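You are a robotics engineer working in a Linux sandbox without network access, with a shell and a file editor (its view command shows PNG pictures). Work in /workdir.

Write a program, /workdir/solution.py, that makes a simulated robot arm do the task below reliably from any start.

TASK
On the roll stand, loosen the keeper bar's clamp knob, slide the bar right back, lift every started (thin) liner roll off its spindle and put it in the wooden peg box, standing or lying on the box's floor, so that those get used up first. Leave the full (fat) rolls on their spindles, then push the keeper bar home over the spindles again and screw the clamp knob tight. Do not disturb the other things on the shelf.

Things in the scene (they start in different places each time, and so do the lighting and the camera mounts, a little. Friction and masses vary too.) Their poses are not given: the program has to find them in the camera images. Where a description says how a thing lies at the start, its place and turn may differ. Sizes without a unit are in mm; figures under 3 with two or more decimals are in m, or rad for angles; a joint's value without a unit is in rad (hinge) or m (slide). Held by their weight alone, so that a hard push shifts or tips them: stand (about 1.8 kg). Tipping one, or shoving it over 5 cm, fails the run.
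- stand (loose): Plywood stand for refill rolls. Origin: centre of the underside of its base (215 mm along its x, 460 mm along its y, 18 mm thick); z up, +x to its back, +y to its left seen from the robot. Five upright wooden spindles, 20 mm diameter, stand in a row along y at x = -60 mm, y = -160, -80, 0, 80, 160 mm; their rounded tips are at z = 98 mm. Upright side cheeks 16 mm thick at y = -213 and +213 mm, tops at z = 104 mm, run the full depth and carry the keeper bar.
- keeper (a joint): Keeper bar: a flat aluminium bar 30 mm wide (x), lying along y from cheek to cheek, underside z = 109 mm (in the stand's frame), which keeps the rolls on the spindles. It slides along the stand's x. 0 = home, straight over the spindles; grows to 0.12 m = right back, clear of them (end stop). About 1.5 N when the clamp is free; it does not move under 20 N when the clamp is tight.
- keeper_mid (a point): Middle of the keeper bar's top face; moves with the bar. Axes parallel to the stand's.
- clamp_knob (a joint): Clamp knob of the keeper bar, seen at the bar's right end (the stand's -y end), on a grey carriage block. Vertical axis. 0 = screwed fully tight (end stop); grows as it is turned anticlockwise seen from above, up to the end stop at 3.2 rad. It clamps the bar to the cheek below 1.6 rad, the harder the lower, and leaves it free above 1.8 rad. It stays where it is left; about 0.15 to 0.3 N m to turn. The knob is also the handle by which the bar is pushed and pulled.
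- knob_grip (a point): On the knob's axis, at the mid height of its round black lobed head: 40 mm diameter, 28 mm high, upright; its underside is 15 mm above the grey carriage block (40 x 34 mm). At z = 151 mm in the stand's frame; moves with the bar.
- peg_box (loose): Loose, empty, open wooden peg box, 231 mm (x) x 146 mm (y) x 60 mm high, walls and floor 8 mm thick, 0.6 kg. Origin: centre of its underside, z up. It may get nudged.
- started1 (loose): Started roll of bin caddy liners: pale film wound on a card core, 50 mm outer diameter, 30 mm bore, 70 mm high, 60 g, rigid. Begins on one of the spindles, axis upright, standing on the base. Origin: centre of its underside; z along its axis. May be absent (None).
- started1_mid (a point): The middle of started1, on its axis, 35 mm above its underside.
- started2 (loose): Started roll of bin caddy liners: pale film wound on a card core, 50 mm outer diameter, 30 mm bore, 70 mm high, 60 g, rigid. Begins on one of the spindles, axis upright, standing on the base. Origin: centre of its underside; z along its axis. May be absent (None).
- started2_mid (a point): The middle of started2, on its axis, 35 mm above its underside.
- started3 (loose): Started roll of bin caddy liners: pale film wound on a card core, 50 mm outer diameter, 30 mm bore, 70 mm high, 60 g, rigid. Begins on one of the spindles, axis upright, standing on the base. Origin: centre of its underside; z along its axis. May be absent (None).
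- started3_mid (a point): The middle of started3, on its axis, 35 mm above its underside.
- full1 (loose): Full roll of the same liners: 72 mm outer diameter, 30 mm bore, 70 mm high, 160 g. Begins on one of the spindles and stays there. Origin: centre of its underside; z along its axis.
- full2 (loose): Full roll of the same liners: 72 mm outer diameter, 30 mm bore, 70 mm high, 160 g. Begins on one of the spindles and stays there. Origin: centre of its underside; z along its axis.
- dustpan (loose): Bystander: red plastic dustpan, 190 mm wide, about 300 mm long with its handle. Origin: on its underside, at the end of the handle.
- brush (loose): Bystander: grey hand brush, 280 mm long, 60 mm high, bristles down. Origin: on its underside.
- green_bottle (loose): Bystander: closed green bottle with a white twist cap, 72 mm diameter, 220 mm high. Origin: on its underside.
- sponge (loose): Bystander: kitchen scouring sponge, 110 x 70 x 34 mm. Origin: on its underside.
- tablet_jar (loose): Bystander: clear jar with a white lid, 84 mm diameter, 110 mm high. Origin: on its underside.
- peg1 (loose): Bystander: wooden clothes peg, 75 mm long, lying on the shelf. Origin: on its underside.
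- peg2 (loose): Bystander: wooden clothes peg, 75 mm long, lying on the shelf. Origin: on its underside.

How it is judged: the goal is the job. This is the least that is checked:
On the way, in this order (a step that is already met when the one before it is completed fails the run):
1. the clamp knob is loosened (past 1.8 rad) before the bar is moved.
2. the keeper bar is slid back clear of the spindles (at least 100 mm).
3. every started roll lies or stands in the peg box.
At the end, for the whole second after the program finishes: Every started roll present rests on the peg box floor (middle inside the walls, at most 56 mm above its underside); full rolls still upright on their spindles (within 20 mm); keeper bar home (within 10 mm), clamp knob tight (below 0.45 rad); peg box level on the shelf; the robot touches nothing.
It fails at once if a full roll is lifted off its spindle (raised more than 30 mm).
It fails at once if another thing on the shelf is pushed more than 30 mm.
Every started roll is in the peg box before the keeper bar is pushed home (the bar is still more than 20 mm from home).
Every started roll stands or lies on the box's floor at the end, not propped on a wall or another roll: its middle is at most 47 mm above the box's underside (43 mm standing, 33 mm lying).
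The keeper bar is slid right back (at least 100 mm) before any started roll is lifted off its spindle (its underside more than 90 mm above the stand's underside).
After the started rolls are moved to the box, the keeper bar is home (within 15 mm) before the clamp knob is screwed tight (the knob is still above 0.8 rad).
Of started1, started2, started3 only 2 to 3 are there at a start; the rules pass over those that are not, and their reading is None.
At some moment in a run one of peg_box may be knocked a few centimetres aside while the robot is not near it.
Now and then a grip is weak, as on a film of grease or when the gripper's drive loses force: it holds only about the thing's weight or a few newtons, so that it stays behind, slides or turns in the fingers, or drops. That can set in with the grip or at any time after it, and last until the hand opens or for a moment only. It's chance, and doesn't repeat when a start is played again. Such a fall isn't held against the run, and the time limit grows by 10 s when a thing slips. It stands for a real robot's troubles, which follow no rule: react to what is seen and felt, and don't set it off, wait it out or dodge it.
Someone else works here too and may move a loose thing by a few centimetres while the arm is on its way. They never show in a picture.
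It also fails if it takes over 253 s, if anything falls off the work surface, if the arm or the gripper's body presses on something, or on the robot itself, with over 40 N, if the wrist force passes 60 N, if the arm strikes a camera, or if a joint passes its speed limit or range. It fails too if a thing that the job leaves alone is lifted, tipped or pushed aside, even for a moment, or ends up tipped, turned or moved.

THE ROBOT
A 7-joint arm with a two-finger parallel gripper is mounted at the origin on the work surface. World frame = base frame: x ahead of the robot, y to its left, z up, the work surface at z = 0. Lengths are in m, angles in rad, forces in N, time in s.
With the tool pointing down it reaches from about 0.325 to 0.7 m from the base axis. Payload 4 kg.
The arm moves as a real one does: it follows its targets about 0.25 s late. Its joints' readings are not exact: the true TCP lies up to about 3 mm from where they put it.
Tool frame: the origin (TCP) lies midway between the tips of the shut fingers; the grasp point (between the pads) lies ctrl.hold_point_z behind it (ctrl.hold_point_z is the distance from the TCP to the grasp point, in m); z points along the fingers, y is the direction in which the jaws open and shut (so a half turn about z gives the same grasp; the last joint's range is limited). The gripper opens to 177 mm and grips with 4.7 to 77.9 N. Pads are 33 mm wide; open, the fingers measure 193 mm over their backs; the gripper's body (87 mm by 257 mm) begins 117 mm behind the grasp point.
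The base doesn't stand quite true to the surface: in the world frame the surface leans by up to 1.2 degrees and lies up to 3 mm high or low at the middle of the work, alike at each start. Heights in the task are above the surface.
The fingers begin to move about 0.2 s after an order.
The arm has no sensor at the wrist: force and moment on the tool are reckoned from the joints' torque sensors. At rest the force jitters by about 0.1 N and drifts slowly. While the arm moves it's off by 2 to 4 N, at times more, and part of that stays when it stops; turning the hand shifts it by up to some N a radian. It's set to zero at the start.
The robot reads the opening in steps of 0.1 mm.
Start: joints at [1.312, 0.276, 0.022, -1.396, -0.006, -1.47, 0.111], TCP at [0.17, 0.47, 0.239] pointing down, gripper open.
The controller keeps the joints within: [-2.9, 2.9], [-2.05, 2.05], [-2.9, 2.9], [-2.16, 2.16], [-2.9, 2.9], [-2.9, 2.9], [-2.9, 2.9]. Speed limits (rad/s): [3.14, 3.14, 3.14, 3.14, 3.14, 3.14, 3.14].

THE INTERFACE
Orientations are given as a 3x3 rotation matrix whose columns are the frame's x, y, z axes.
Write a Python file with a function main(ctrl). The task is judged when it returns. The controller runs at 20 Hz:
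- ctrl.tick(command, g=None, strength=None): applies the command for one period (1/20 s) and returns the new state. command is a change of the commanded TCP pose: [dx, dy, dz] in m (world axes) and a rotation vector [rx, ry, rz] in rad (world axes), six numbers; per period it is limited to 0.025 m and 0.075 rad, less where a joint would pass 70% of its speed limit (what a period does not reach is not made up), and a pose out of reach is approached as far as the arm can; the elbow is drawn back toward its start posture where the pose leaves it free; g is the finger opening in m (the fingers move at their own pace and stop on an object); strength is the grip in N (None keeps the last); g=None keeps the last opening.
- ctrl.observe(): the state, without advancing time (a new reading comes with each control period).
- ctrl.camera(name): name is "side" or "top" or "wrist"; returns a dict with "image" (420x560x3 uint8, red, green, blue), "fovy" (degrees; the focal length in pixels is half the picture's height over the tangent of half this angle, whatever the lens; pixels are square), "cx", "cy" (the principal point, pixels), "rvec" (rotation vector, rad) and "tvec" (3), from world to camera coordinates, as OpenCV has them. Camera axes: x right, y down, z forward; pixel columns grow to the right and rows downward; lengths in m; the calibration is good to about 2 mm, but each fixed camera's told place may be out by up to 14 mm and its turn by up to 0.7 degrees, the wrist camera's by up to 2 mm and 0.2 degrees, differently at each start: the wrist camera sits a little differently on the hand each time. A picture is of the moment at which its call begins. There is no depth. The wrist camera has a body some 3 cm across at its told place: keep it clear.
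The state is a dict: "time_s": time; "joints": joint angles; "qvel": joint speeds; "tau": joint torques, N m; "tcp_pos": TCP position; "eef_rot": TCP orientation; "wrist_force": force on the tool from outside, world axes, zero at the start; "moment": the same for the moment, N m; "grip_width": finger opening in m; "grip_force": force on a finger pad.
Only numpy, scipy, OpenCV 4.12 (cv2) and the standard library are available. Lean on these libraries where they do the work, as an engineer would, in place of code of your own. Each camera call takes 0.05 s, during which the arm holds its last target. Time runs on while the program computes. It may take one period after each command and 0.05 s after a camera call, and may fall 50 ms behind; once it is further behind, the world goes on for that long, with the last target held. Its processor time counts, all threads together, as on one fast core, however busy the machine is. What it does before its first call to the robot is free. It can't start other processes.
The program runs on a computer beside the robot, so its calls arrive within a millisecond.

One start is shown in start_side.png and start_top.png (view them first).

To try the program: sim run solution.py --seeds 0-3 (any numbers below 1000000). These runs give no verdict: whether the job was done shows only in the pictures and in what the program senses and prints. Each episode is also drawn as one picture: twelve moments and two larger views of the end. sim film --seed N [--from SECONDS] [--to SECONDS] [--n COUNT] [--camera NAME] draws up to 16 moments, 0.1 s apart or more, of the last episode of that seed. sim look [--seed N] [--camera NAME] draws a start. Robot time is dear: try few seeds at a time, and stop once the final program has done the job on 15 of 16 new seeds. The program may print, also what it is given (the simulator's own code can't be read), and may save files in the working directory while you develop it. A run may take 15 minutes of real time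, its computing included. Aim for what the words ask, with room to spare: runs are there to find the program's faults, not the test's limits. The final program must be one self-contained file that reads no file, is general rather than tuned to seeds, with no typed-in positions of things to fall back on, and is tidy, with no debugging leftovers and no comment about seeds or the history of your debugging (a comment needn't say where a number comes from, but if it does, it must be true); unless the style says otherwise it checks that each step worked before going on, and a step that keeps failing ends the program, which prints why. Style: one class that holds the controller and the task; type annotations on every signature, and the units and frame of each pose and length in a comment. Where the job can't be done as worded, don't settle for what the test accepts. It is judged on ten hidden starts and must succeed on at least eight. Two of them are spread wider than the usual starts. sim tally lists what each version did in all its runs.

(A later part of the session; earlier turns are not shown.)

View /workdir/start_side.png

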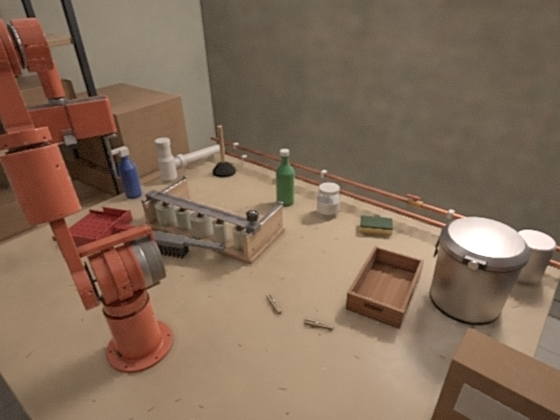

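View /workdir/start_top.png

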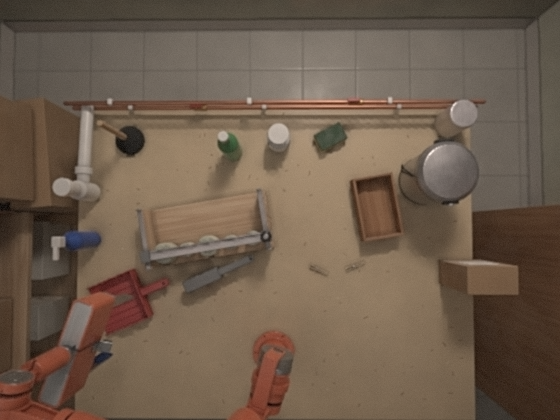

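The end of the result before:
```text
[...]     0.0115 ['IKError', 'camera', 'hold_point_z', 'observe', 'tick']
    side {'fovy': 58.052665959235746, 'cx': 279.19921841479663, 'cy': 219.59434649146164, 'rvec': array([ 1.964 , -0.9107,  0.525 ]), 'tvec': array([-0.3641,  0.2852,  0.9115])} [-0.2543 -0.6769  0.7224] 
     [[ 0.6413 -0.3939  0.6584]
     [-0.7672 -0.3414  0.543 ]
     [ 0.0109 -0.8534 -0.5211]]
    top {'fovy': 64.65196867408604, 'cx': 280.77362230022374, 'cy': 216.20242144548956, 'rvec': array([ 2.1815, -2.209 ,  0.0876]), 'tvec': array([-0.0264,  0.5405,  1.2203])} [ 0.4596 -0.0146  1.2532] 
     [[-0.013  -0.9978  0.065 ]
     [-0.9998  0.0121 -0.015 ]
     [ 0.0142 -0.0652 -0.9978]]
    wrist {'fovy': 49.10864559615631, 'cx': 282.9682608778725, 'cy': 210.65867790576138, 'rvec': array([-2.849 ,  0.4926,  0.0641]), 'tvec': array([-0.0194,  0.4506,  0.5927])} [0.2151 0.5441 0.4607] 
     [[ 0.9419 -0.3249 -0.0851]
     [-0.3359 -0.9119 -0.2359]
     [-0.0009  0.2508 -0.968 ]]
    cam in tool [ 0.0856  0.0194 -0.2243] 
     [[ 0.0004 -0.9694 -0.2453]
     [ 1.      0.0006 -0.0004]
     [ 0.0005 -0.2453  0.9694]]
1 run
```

```bash
cd /workdir; cat > lib0.py <<'E'
import numpy as np, cv2, pickle, time
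from scipy.spatial.transform import Rotation as Rot
def down(yaw):
    c,s=np.cos(yaw),np.sin(yaw)
    return np.array([[c,s,0],[s,-c,0],[0,0,-1.]])
class A:
    def __init__(s,ctrl):
        s.c=ctrl; s.s=ctrl.observe(); s.p=np.array(s.s['tcp_pos']); s.R=np.array(s.s['eef_rot']); s.log=[]; s.pics=[]
    def step(s,p,R,g=None,st=None):
        d=np.r_[p-s.p,Rot.from_matrix(R@s.R.T).as_rotvec()]
        s.s=s.c.tick(d,g,st); s.p=p.copy(); s.R=R.copy(); s.log.append(dict(s.s,cp=s.p,cR=s.R))
    def move(s,p,R,v=0.25,w=0.8,g=None,wait=10):
        p=np.array(p,float);p0=s.p.copy();R0=s.R.copy();rv=Rot.from_matrix(R@R0.T).as_rotvec()
        n=int(max(np.linalg.norm(p-p0)/v,np.linalg.norm(rv)/w,0.2)*1.5*20)+1
        for i in range(1,n+1):
            u=i/n;u=u*u*(3-2*u); s.step(p0+u*(p-p0),Rot.from_rotvec(u*rv).as_matrix()@R0,g)
        s.wait(wait)
    def wait(s,n,g=None,st=None):
        for i in range(n): s.step(s.p,s.R,g,st)
    def pic(s,n,tag=''):
        c=s.c.camera(n); s.pics.append(dict(c,name=n,tag=tag,state=s.s)); return c
    def save(s):
        k=int(time.time()*1000)%10**9
        pickle.dump(dict(log=s.log,pics=s.pics),open(f'/workdir/d/r{k}.pkl','wb')); print('saved',k)
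E
cat lib0.py > p1.py; cat >> p1.py <<'E'
def main(ctrl):
    np.set_printoptions(precision=4,suppress=True)
    a=A(ctrl); a.pic('top'); a.pic('side')
    a.move([0.25,0.42,0.36],down(1.0),wait=0)
    for p in ([0.5,0.12,0.36],[0.5,0.12,0.27],[0.48,-0.06,0.24],[0.52,-0.3,0.3]):
        a.move(p,down(0),wait=15); a.pic('wrist'); print(a.s['time_s'],a.s['tcp_pos']-p,Rot.from_matrix(a.s['eef_rot']@a.R.T).as_rotvec(),a.s['joints'],a.s['wrist_force'],a.s['moment'])
    a.save()
E
sim run p1.py --seeds 0-2; ls d
```

```text
seed 0: ran (11.15 s)
  peaks (forces smoothed over 0.04 s; joint_speed as a share of its limit): {'wrist_N': 1.16, 'joint_speed': 0.19}
  printed:
    4.15 [0.0038 0.0018 0.0014] [-0.0005 -0.0058 -0.0044] [ 0.4151  0.3654 -0.1264 -0.9541  0.0443 -1.8191  0.3124] [ 1.8044 -2.1313 -0.516 ] [-0.4256 -0.3169 -0.1304]
    5.5 [0.0028 0.0013 0.0018] [-0.0004 -0.0058 -0.0046] [ 0.3946  0.3252 -0.0783 -1.247   0.0228 -1.565   0.325 ] [ 2.4582 -3.8034  0.7238] [-0.6273 -0.4313 -0.177 ]
    7.45 [0.0029 0.0016 0.0016] [ 0.0004 -0.0058 -0.0038] [ 0.0705  0.2631 -0.1084 -1.412   0.0289 -1.4622 -0.0333] [ 3.1762 -2.7138 -0.6434] [-0.5072 -0.5023 -0.1872]
    9.8 [0.0035 0.0012 0.0012] [-0.0003 -0.0058 -0.0041] [-0.4441  0.5333  0.025  -0.8481 -0.0108 -1.7549 -0.4205] [ 2.7442 -3.0406 -0.3842] [-0.5682 -0.4578 -0.1762]
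    saved 223814938
seed 1: ran (11.15 s)
  peaks (forces smoothed over 0.04 s; joint_speed as a share of its limit): {'wrist_N': 1.16, 'joint_speed': 0.19}
  printed:
    4.15 [0.0038 0.0018 0.0014] [-0.0005 -0.0058 -0.0044] [ 0.4151  0.3654 -0.1264 -0.9541  0.0443 -1.8191  0.3124] [-3.7173  2.0925 -1.1867] [0.0703 0.1937 0.0837]
    5.5 [0.0028 0.0013 0.0018] [-0.0004 -0.0058 -0.0046] [ 0.3946  0.3252 -0.0783 -1.2469  0.0228 -1.565   0.325 ] [-2.9009  1.044   2.1652] [-0.0429 -0.0984  0.0281]
    7.45 [0.0029 0.0016 0.0016] [ 0.0004 -0.0058 -0.0039] [ 0.0705  0.2631 -0.1083 -1.412   0.0289 -1.4622 -0.0333] [-2.6585  0.9038  0.5991] [-0.0065  0.0211  0.0045]
    9.8 [0.0035 0.0012 0.0012] [-0.0003 -0.0057 -0.0041] [-0.4441  0.5333  0.025  -0.8481 -0.0108 -1.755  -0.4205] [-3.9995  1.8296  0.606 ] [0.0122 0.0571 0.0607]
    saved 223815641
seed 2: ran (11.15 s)
  peaks (forces smoothed over 0.04 s; joint_speed as a share of its limit): {'wrist_N': 1.16, 'joint_speed': 0.19}
  printed:
    4.15 [0.0038 0.0018 0.0014] [-0.0005 -0.0058 -0.0044] [ 0.415   0.3654 -0.1264 -0.9541  0.0443 -1.8191  0.3124] [-1.1821 -1.3046  1.1196] [-0.054  -0.0312 -0.0633]
    5.5 [0.0028 0.0013 0.0018] [-0.0004 -0.0058 -0.0046] [ 0.3946  0.3252 -0.0783 -1.2469  0.0228 -1.565   0.325 ] [-1.5592 -1.1328  1.475 ] [-0.0899 -0.0469 -0.1033]
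    7.45 [0.0029 0.0016 0.0016] [ 0.0004 -0.0058 -0.0039] [ 0.0705  0.2632 -0.1084 -1.4119  0.0289 -1.4622 -0.0333] [-1.741   0.2235  0.5358] [-0.075  -0.0672 -0.1281]
    9.8 [0.0035 0.0012 0.0012] [-0.0003 -0.0057 -0.0041] [-0.4441  0.5333  0.025  -0.8481 -0.0109 -1.755  -0.4205] [-2.0054 -0.642   0.2835] [-0.0171 -0.0713 -0.1594]
    saved 223815909
seed 0 drawn, picture: /workdir/pics/film_4_0.png
seed 1 drawn, picture: /workdir/pics/film_4_1.png
seed 2 drawn, picture: /workdir/pics/film_4_2.png
3 run
r223814938.pkl
r223815641.pkl
r223815909.pkl
```

```bash
cd /workdir; python3 -c "
import cv2,numpy as np,pickle,glob
rows=[]
for f in sorted(glob.glob('d/*.pkl')):
    d=pickle.load(open(f,'rb')); rows.append(np.vstack([p['image'][...,::-1] for p in d['pics'][2:]]))
    print([ (p['fovy'],p['cx'],p['cy']) for p in d['pics'][:3]])
cv2.imwrite('m.png',np.hstack(rows))
cv2.imwrite('m2.png',cv2.resize(d['pics'][2]['image'][...,::-1],None,fx=3,fy=3,interpolation=cv2.INTER_CUBIC))"
```

View /workdir/m.png

View /workdir/m2.png

```text
[(64.65196867408604, 280.77362230022374, 216.20242144548956), (58.052665959235746, 279.19921841479663, 219.59434649146164), (49.10864559615631, 282.9682608778725, 210.65867790576138)]
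[(64.65196867408604, 280.77362230022374, 216.20242144548956), (58.052665959235746, 279.19921841479663, 219.59434649146164), (49.10864559615631, 282.9682608778725, 210.65867790576138)]
[(64.65196867408604, 280.77362230022374, 216.20242144548956), (58.052665959235746, 279.19921841479663, 219.59434649146164), (49.10864559615631, 282.9682608778725, 210.65867790576138)]
```

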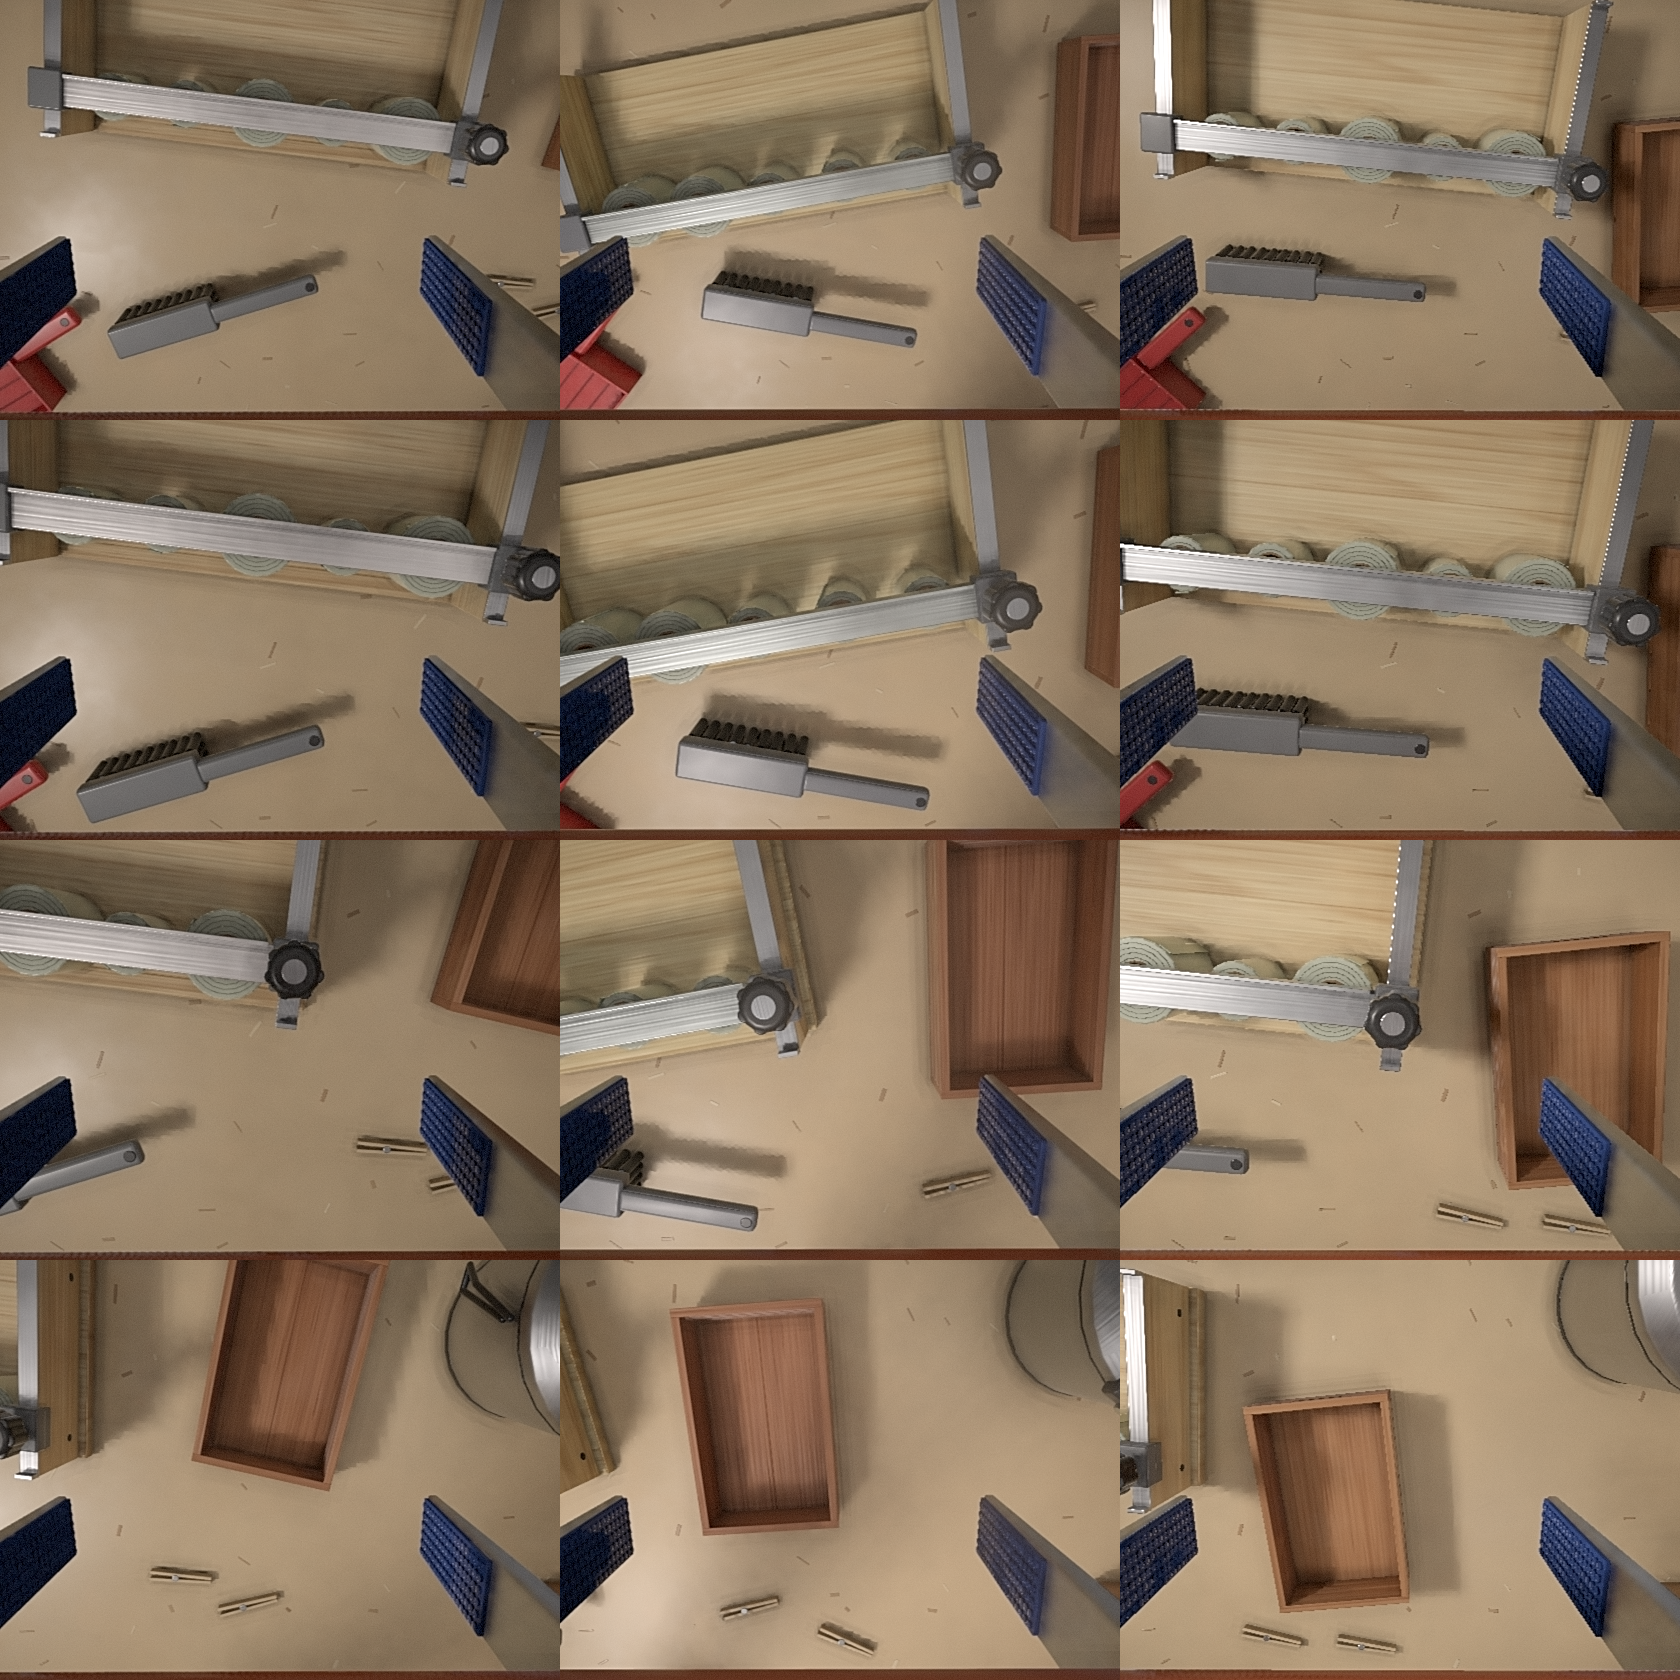

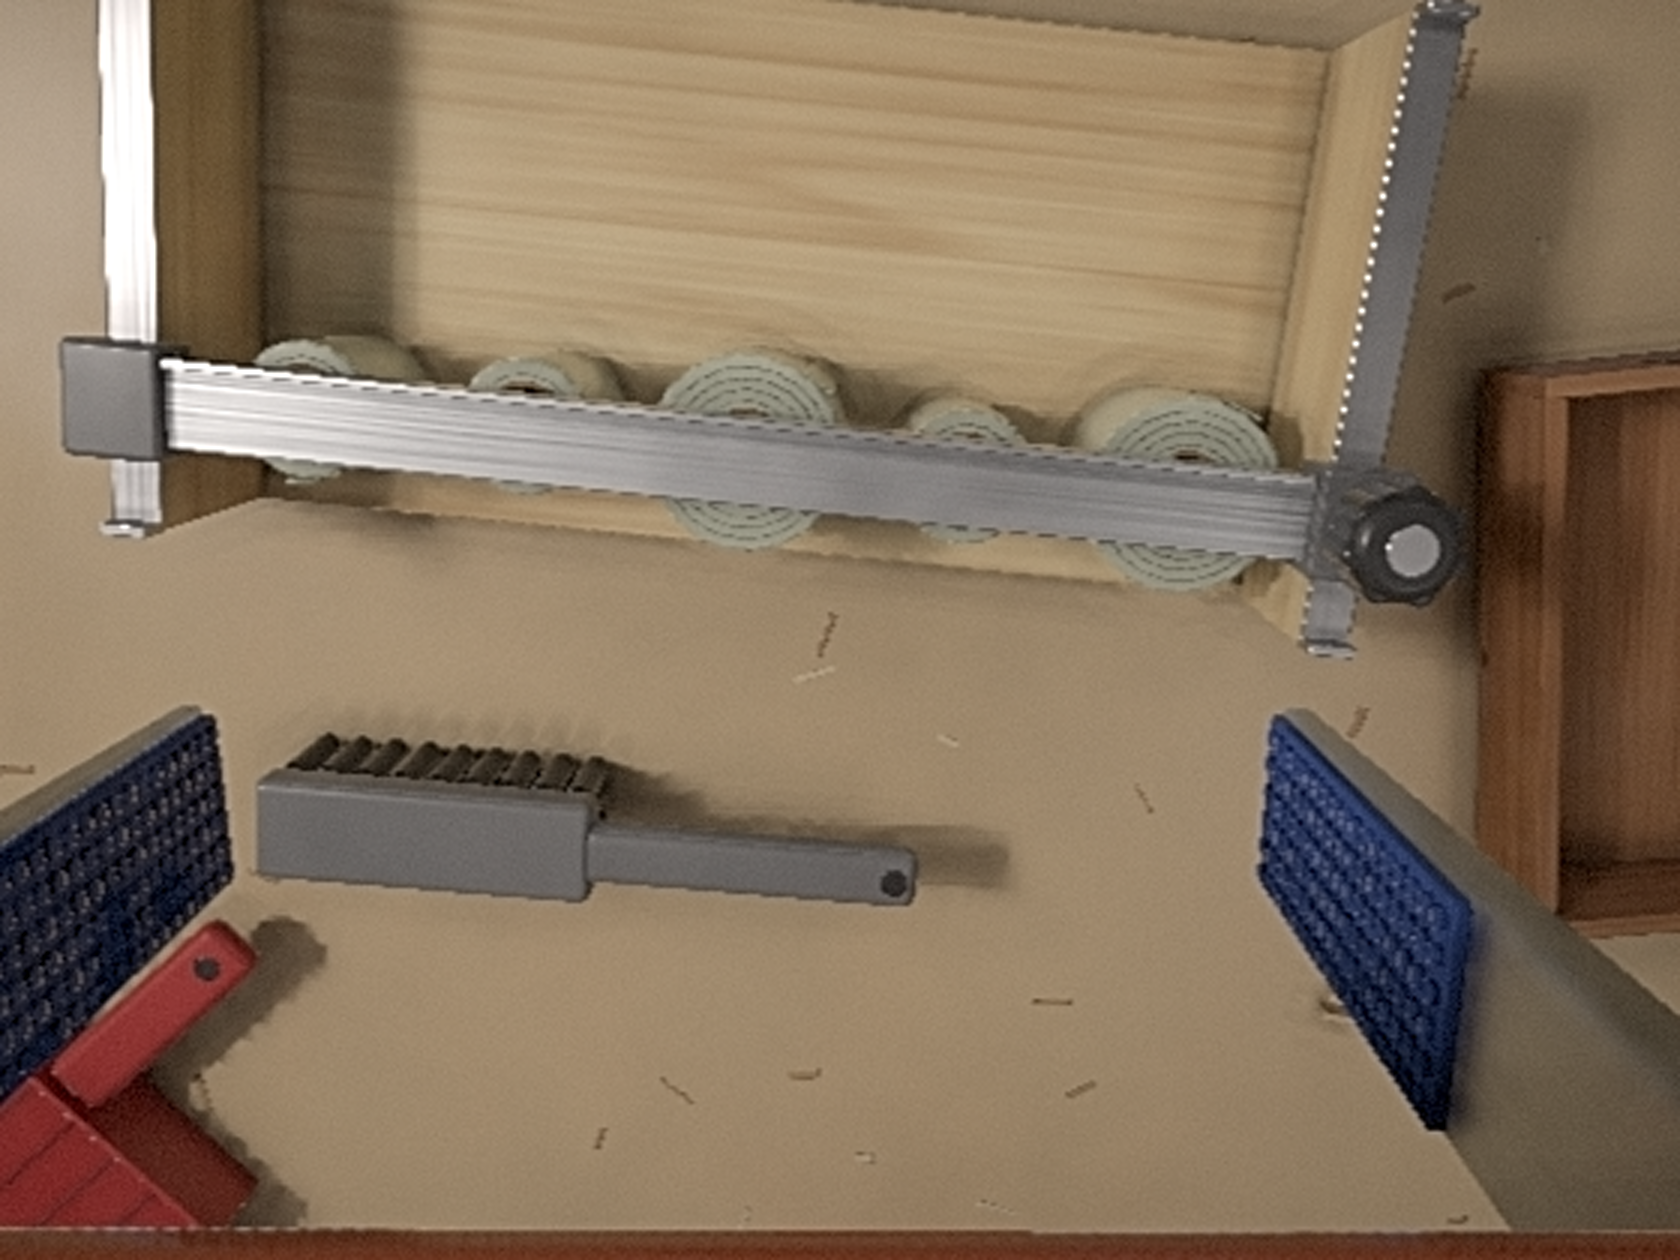

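```bash
cd /workdir; cat > a1.py <<'E'
import cv2,numpy as np,pickle,glob
np.set_printoptions(precision=4,suppress=True)
rows=[]
for f in sorted(glob.glob('d/*.pkl')):
    d=pickle.load(open(f,'rb'))
    for p in d['pics'][2:]:
        R=cv2.Rodrigues(np.array(p['rvec']))[0]; c=-R.T@p['tvec']; s=p['state']; Rt=s['eef_rot']
        from scipy.spatial.transform import Rotation as Ro
        print(Rt.T@(c-s['tcp_pos']),Ro.from_matrix(Rt.T@R.T).as_rotvec())
    for k in (0,2):
        im=cv2.GaussianBlur(d['pics'][k]['image'].astype(np.float32),(0,0),0.7)+8;L=np.log(im)
        a=L[...,0]-L[...,1];b=L[...,1]-L[...,2]
        print(np.median(a),np.median(b))
        rows.append(np.hstack([np.clip(64+400*a,0,255),np.clip(64+400*b,0,255),np.clip(128+600*(b-a),0,255)]).astype(np.uint8))
cv2.imwrite('m.png',np.vstack(rows[:4]))
E
python3 a1.py
```

View /workdir/m.png

```text
[ 0.0856  0.0194 -0.2243] [-0.1942 -0.195   1.5615]
[ 0.0856  0.0194 -0.2243] [-0.1942 -0.195   1.5615]
[ 0.0856  0.0194 -0.2243] [-0.1942 -0.195   1.5615]
[ 0.0856  0.0194 -0.2243] [-0.1942 -0.195   1.5615]
0.14535952 0.20155
0.13865614 0.21355367
[ 0.0856  0.0194 -0.2243] [-0.1942 -0.195   1.5615]
[ 0.0856  0.0194 -0.2243] [-0.1942 -0.195   1.5615]
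[ 0.0856  0.0194 -0.2243] [-0.1942 -0.195   1.5615]
[ 0.0856  0.0194 -0.2243] [-0.1942 -0.195   1.5615]
0.1421082 0.20841742
0.13766623 0.20922494
[ 0.0856  0.0194 -0.2243] [-0.1942 -0.195   1.5615]
[ 0.0856  0.0194 -0.2243] [-0.1942 -0.195   1.5615]
[ 0.0856  0.0194 -0.2243] [-0.1942 -0.195   1.5615]
[ 0.0856  0.0194 -0.2243] [-0.1942 -0.195   1.5615]
0.15198207 0.20824122
0.1403091 0.222116
```

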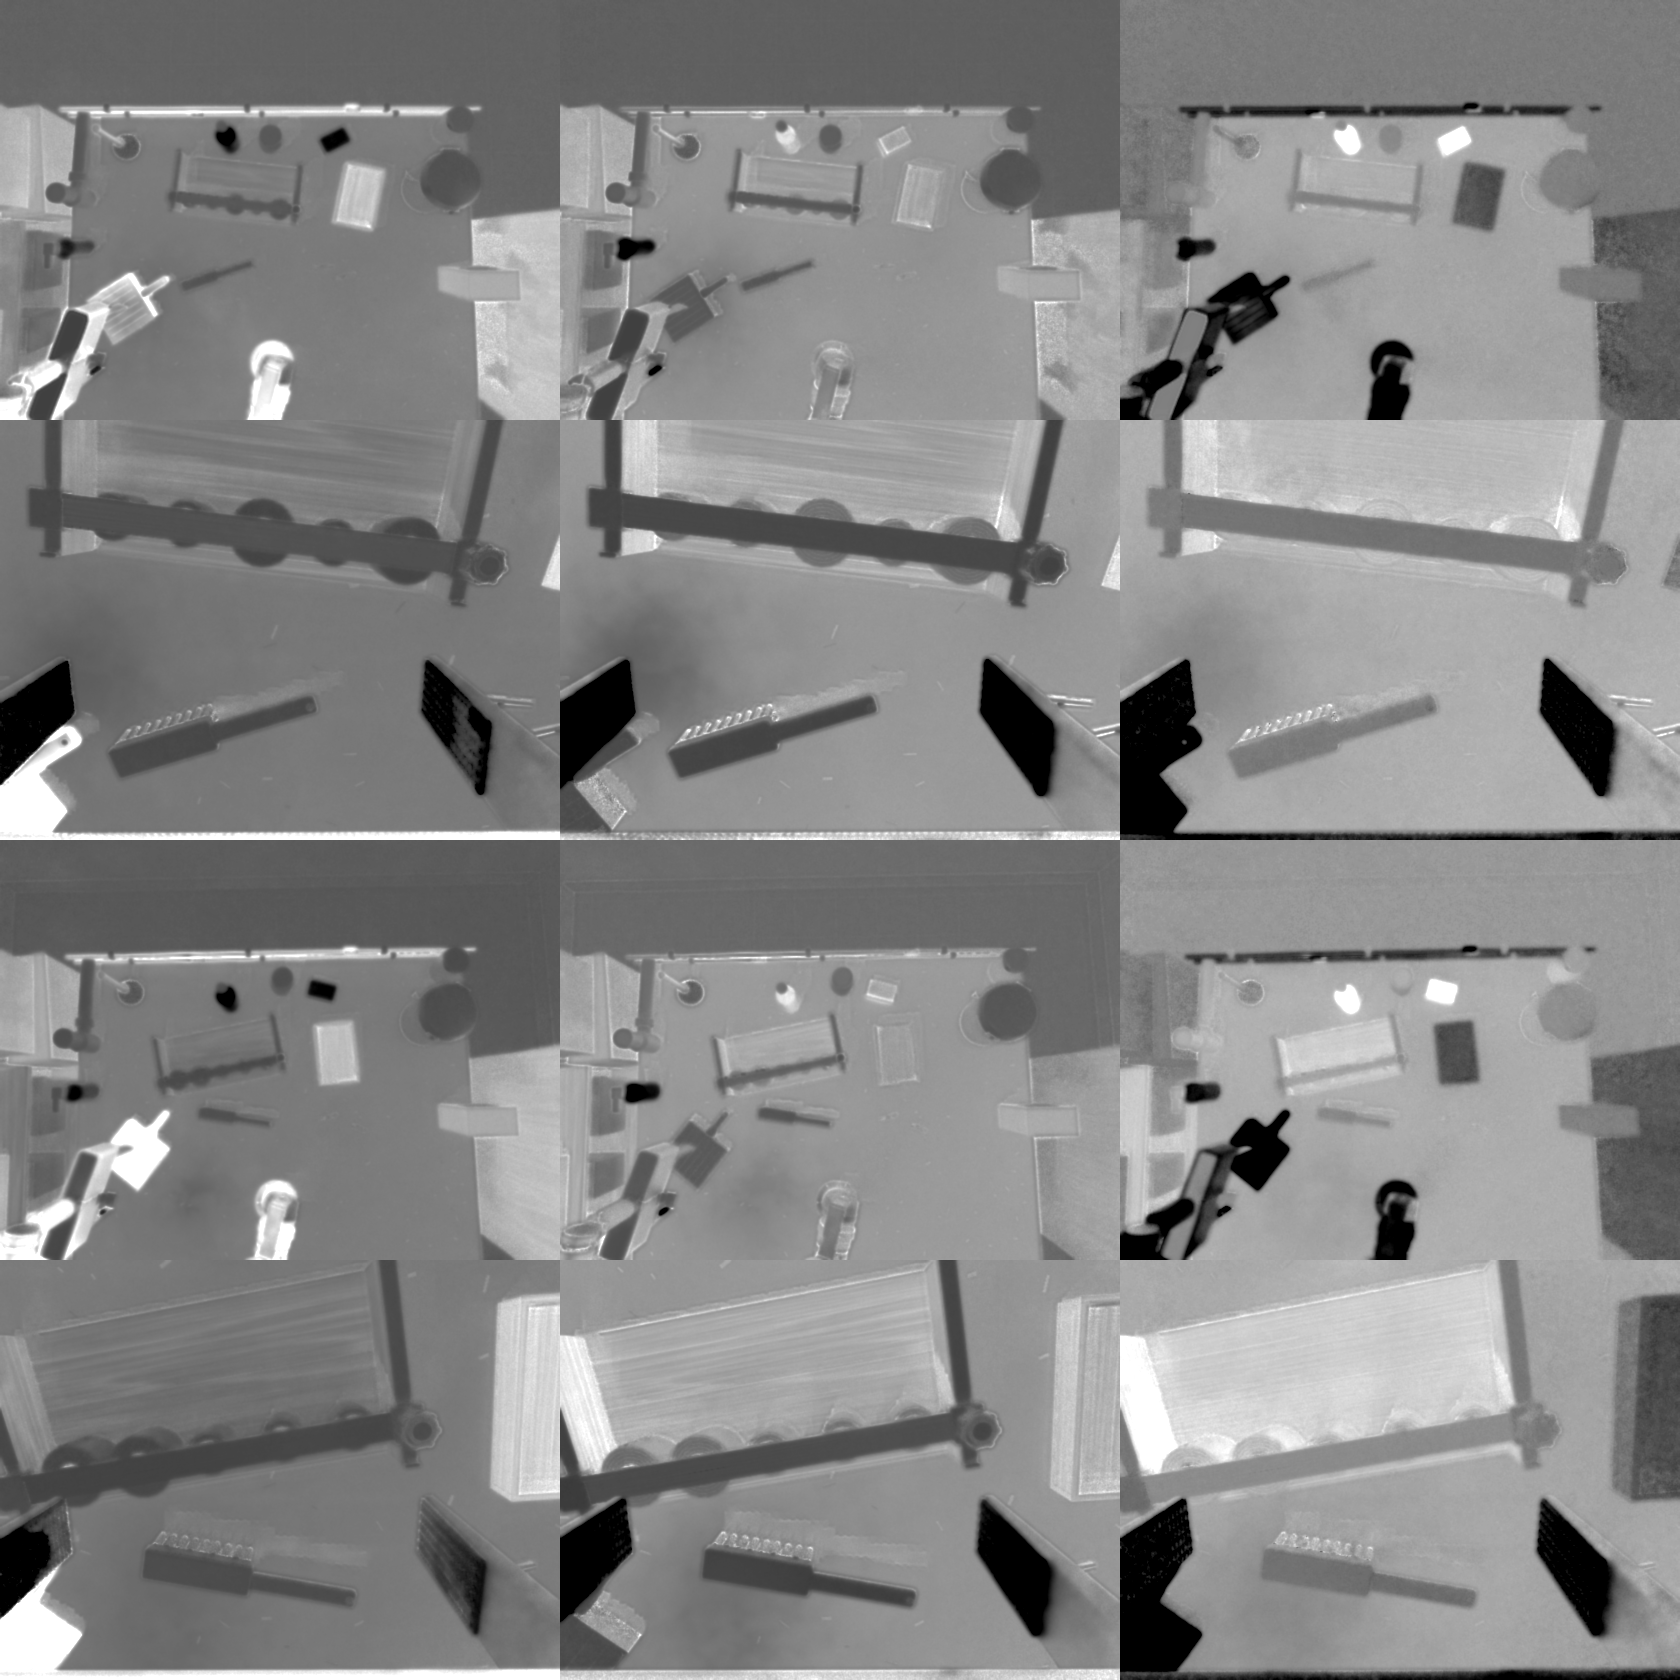

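```bash
cd /workdir; cat lib0.py > p2.py; cat >> p2.py <<'E'
def main(ctrl):
    np.set_printoptions(precision=4,suppress=True)
    a=A(ctrl)
    a.move([0.25,0.42,0.36],down(1.0),wait=0)
    for x,y,z,w in ([.55,.14,.38,0],[.56,.25,.25,0],[.56,.0,.25,0],[.5,-.07,.2,-1.57],[.5,-.07,.2,0],[.5,-.07,.2,1.57],[.52,.1,.33,1.57],[.42,.1,.3,.8],[.42,-.05,.3,.4],[.4,-.2,.3,0],[.4,-.2,.2,0],[.45,-.25,.2,-.8],[.4,-.15,.2,-1.57],[.38,-.25,.15,-1.57],[.38,-.15,.15,1.2],[.4,-.2,.25,1.57],[.56,-.3,.25,1.57],[.58,-.3,.3,0]):
        a.move([x,y,z],down(w),wait=12); a.pic('wrist'); print(a.s['time_s'],a.s['tcp_pos']-a.p,a.s['joints'],a.s['wrist_force'],a.s['moment'])
    a.save()
E
sim run p2.py --seeds 0; cat > mont.py <<'E'
import cv2,numpy as np,pickle,glob,sys
def mont(ims,n=4,f='m.png',sc=1):
    ims=list(ims)
    while len(ims)%n: ims.append(ims[0]*0)
    m=np.vstack([np.hstack(ims[i:i+n]) for i in range(0,len(ims),n)])[...,::-1]
    cv2.imwrite(f,cv2.resize(m,None,fx=sc,fy=sc,interpolation=cv2.INTER_AREA))
if __name__=='__main__':
    d=pickle.load(open(sorted(glob.glob('d/r*.pkl'))[-1],'rb')); mont([p['image'] for p in d['pics']],sc=.8)
E
python3 mont.py
```

View /workdir/m.png

```text
seed 0: ran (46.8 s)
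  peaks (forces smoothed over 0.04 s; joint_speed as a share of its limit): {'wrist_N': 1.81, 'joint_speed': 0.3}; upsets: ['peg_box knocked at 43.5 s']
  printed:
    4.05 [0.0034 0.0018 0.0009] [ 0.361   0.5229 -0.0403 -0.6495  0.0195 -1.9648  0.3378] [ 1.3954 -2.4291 -0.663 ] [-0.4436 -0.2317 -0.0951]
    5.75 [0.0029 0.0008 0.0018] [ 0.4896  0.5519  0.0346 -0.9504 -0.0214 -1.6349  0.523 ] [ 3.3191 -3.9871  0.1531] [-0.6844 -0.5688 -0.2099]
    7.95 [0.0028 0.0019 0.0015] [ 0.098   0.42   -0.0011 -1.1593  0.0005 -1.5566  0.1005] [ 4.3329 -1.3361 -0.7222] [-0.2862 -0.7049 -0.215 ]
    11.55 [0.0029 0.0013 0.0016] [ 0.0835  0.3387 -0.1539 -1.4244  0.0463 -1.3824  1.5048] [-0.9085 -7.7434 -0.9778] [-1.3508  0.2437 -0.3777]
    15.15 [0.0018 0.0009 0.0018] [-0.101   0.286   0.0923 -1.4791 -0.0277 -1.3722 -0.0027] [ 2.973  -3.5137 -0.3504] [-0.6335 -0.5193 -0.1949]
    18.75 [0.0021 0.001  0.0014] [-0.1508  0.2835  0.1524 -1.4818 -0.0382 -1.3798 -1.5621] [-1.5407 -0.0941 -0.5749] [-0.0333  0.2454  0.0338]
    20.7 [ 0.0033 -0.0018  0.0016] [ 0.1474  0.3308  0.2127 -1.0673 -0.0667 -1.7479 -1.2219] [-1.2696  0.6479 -1.2643] [ 0.0874  0.1804 -0.0266]
    22.8 [0.003  0.0012 0.0016] [ 0.3288  0.1174  0.0299 -1.4232 -0.0015 -1.5959 -0.4367] [ 2.8305  0.0232 -0.4506] [-0.0358 -0.4868 -0.1291]
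    24.4 [0.0033 0.0026 0.0013] [ 0.1093  0.1206 -0.1141 -1.4239  0.017  -1.5926 -0.3998] [ 2.8648 -1.7868 -0.1191] [-0.3125 -0.4793 -0.1288]
    26.0 [0.0038 0.0019 0.0013] [-0.1934  0.1885 -0.1835 -1.3496  0.0375 -1.601  -0.3683] [ 2.8789 -2.4738  1.5029] [-0.3801 -0.5008 -0.1721]
    27.25 [0.003  0.0014 0.0022] [-0.227   0.2004 -0.1382 -1.5987  0.0307 -1.3387 -0.3649] [ 3.718  -2.7145  0.1315] [-0.4412 -0.6161 -0.2049]
    29.4 [0.0033 0.0014 0.0007] [-0.3061  0.3516 -0.1292 -1.4058  0.0434 -1.3829  0.3698] [ 1.3952 -6.6725 -0.5978] [-1.1631 -0.199  -0.3232]
    31.5 [0.003  0.0017 0.0016] [-0.1061  0.1597 -0.1364 -1.6495  0.0165 -1.3333  1.3283] [ 0.3203 -9.1335 -0.4237] [-1.5803 -0.0233 -0.4226]
    32.85 [0.0032 0.0018 0.0018] [-0.3307  0.2549 -0.154  -1.6733  0.0372 -1.2138  1.0819] [-1.6171 -8.3107  1.1976] [-1.4404  0.2003 -0.4023]
    38.7 [0.0021 0.0014 0.0014] [-0.2894  0.1216  0.0473 -1.8269 -0.0002 -1.1925 -1.4375] [ 0.8942 -0.5805 -0.5464] [-0.1206 -0.1633 -0.0043]
    40.05 [0.0045 0.0044 0.0011] [-0.3699  0.1587  0.0372 -1.5089  0.001  -1.4755 -1.9042] [-2.0201  0.9228 -1.5328] [0.1052 0.264  0.0044]
    41.85 [0.0027 0.0012 0.0017] [-0.4724  0.601   0.1402 -0.8616 -0.0743 -1.6844 -1.9302] [-3.3934  1.5478 -1.0031] [ 0.2255  0.5235 -0.0206]
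    45.45 [0.0039 0.0008 0.0004] [-0.4186  0.7045  0.0803 -0.5503 -0.0527 -1.8828 -0.3686] [ 2.7712 -4.0719 -1.1574] [-0.7648 -0.4313 -0.1795]
    saved 223964739
seed 0 drawn, picture: /workdir/pics/film_5_0.png
1 run
```

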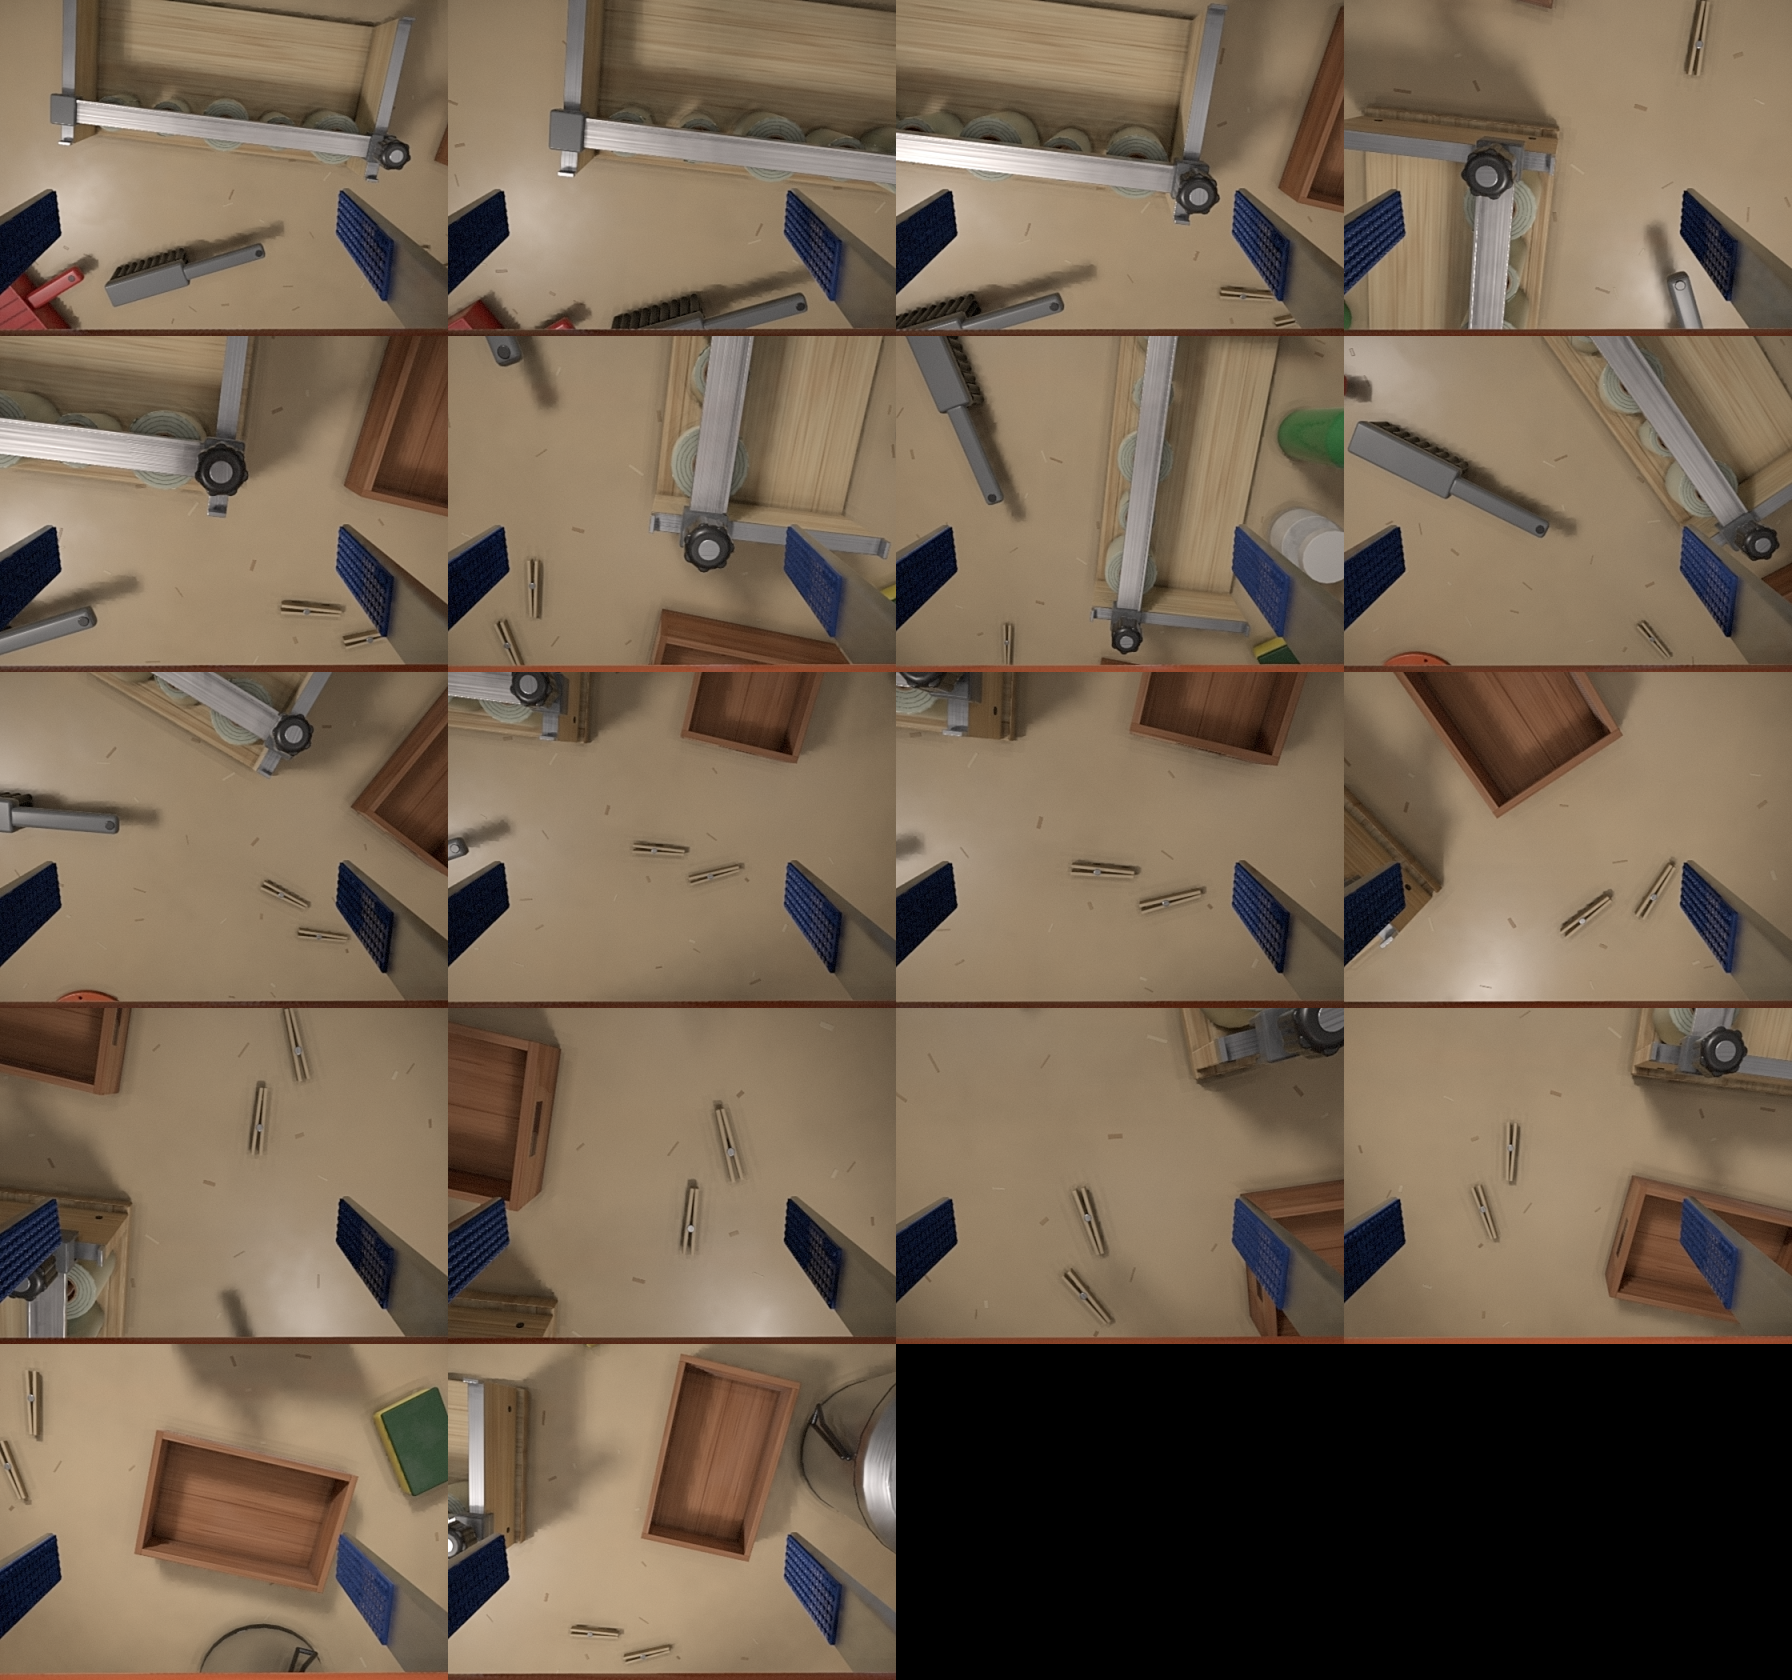

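```bash
cd /workdir; cat > ba.py <<'E'
import cv2,numpy as np,pickle,glob
from scipy.optimize import least_squares
from scipy.spatial.transform import Rotation as Ro
from scipy.cluster.hierarchy import fcluster,linkage
np.set_printoptions(precision=4,suppress=True,linewidth=150)
P=pickle.load(open('d/r223964739.pkl','rb'))['pics']+pickle.load(open('d/r223814938.pkl','rb'))['pics'][2:]
obs=[]
for i,p in enumerate(P):
    im=cv2.GaussianBlur(p['image'].astype(np.float32),(0,0),0.8)+8;L=np.log(im)
    a=L[...,0]-L[...,1];b=L[...,1]-L[...,2]
    g=L[...,1]; d=np.abs(g-np.log(cv2.medianBlur(p['image'][...,1].copy(),15)+8.))
    n,lab,st,ce=cv2.connectedComponentsWithStats((d>0.05).astype(np.uint8))
    for k in range(1,n):
        x,y,w,h,A=st[k]
        if 8<A<120 and max(w,h)<26 and x>8 and y>8 and x+w<550 and y+h<398:
            sl=np.s_[y-6:y+h+6,x-6:x+w+6]; o=lab[sl]!=k
            if (lab[sl][o]>0).sum()<3 and abs(np.median(b[sl])-.21)<.04 and abs(np.median(a[sl])-.14)<.03:
                yy,xx=np.nonzero(lab==k); ww=d[yy,xx]; obs.append((i,xx@ww/ww.sum(),yy@ww/ww.sum()))
obs=np.array(obs); I=obs[:,0].astype(int); print(len(obs))
Rs=np.array([cv2.Rodrigues(np.array(p['rvec']))[0] for p in P]); C=np.array([-R.T@p['tvec'] for R,p in zip(Rs,P)])
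f=210/np.tan(np.radians(P[0]['fovy']/2)); cx,cy=P[0]['cx'],P[0]['cy']
def back(x):
    K=np.array([[f,0,cx],[0,f,cy],[0,0,1]])
    u=cv2.undistortPoints(obs[:,None,1:].copy(),K,np.array([x[0],x[1],0,0]))[:,0]
    r=Ro.from_rotvec(x[2:5]).apply(np.c_[u,np.ones(len(u))]); r=np.einsum('nji,nj->ni',Rs[I],r); c=C[I]+np.einsum('nji,j->ni',Rs[I],x[5:8])
    n=np.array([-x[9],-x[10],1]); t=(x[8]-0.5*x[9]-c@n)/(r@n); return (c+t[:,None]*r)[:,:2]
for usek2 in (0,1):
  x=np.zeros(11)
  for th in (.012,.008,.006,.005,.004):
    X=back(x); cl=fcluster(linkage(X,'average'),th,'distance'); cnt=np.bincount(cl); m=cnt[cl]>=3
    def res(x):
        X=back(x); mu=np.stack([np.bincount(cl,X[:,k])/np.maximum(cnt,1) for k in (0,1)],1)
        return np.r_[(X-mu[cl])[m].ravel()/.0005,x[2:5]/.004,x[5:8]/.002,x[1]*(1 if usek2 else 1e3)]
    s=least_squares(res,x,loss='soft_l1',x_scale=.01); x=s.x; print(th,m.sum(),x,np.median(abs(s.fun))*.5,s.cost)
E
python3 ba.py
```

```text
207
0.012 184 [ 0.0013  0.      0.0009  0.0044 -0.0049 -0.0022  0.0005  0.0002  0.0023 -0.0008 -0.0156] 0.13372249346105083 43.95492576601905
0.008 184 [ 0.0013  0.      0.0009  0.0044 -0.0049 -0.0022  0.0005  0.0002  0.0023 -0.0008 -0.0156] 0.13372249346105083 43.95492576601905
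0.006 184 [ 0.0013  0.      0.0009  0.0044 -0.0049 -0.0022  0.0005  0.0002  0.0023 -0.0008 -0.0156] 0.13372249346105083 43.95492576601905
0.005 184 [ 0.0013  0.      0.0009  0.0044 -0.0049 -0.0022  0.0005  0.0002  0.0023 -0.0008 -0.0156] 0.13372249346105083 43.95492576601905
0.004 184 [ 0.0013  0.      0.0009  0.0044 -0.0049 -0.0022  0.0005  0.0002  0.0023 -0.0008 -0.0156] 0.13372249346105083 43.95492576601905
0.012 184 [-0.0005  0.0043  0.001   0.0044 -0.0049 -0.0022  0.0006  0.0002  0.0024 -0.0008 -0.0157] 0.13185568832152494 43.93975976491429
0.008 184 [-0.0005  0.0043  0.001   0.0044 -0.0049 -0.0022  0.0006  0.0002  0.0024 -0.0008 -0.0157] 0.1318557204679771 43.93975976491284
0.006 184 [-0.0005  0.0043  0.001   0.0044 -0.0049 -0.0022  0.0006  0.0002  0.0024 -0.0008 -0.0157] 0.13185572414953217 43.939759764912736
0.005 184 [-0.0005  0.0043  0.001   0.0044 -0.0049 -0.0022  0.0006  0.0002  0.0024 -0.0008 -0.0157] 0.13185572537843804 43.93975976491251
0.004 184 [-0.0005  0.0043  0.001   0.0044 -0.0049 -0.0022  0.0006  0.0002  0.0024 -0.0008 -0.0157] 0.13185572677890112 43.93975976491201
```

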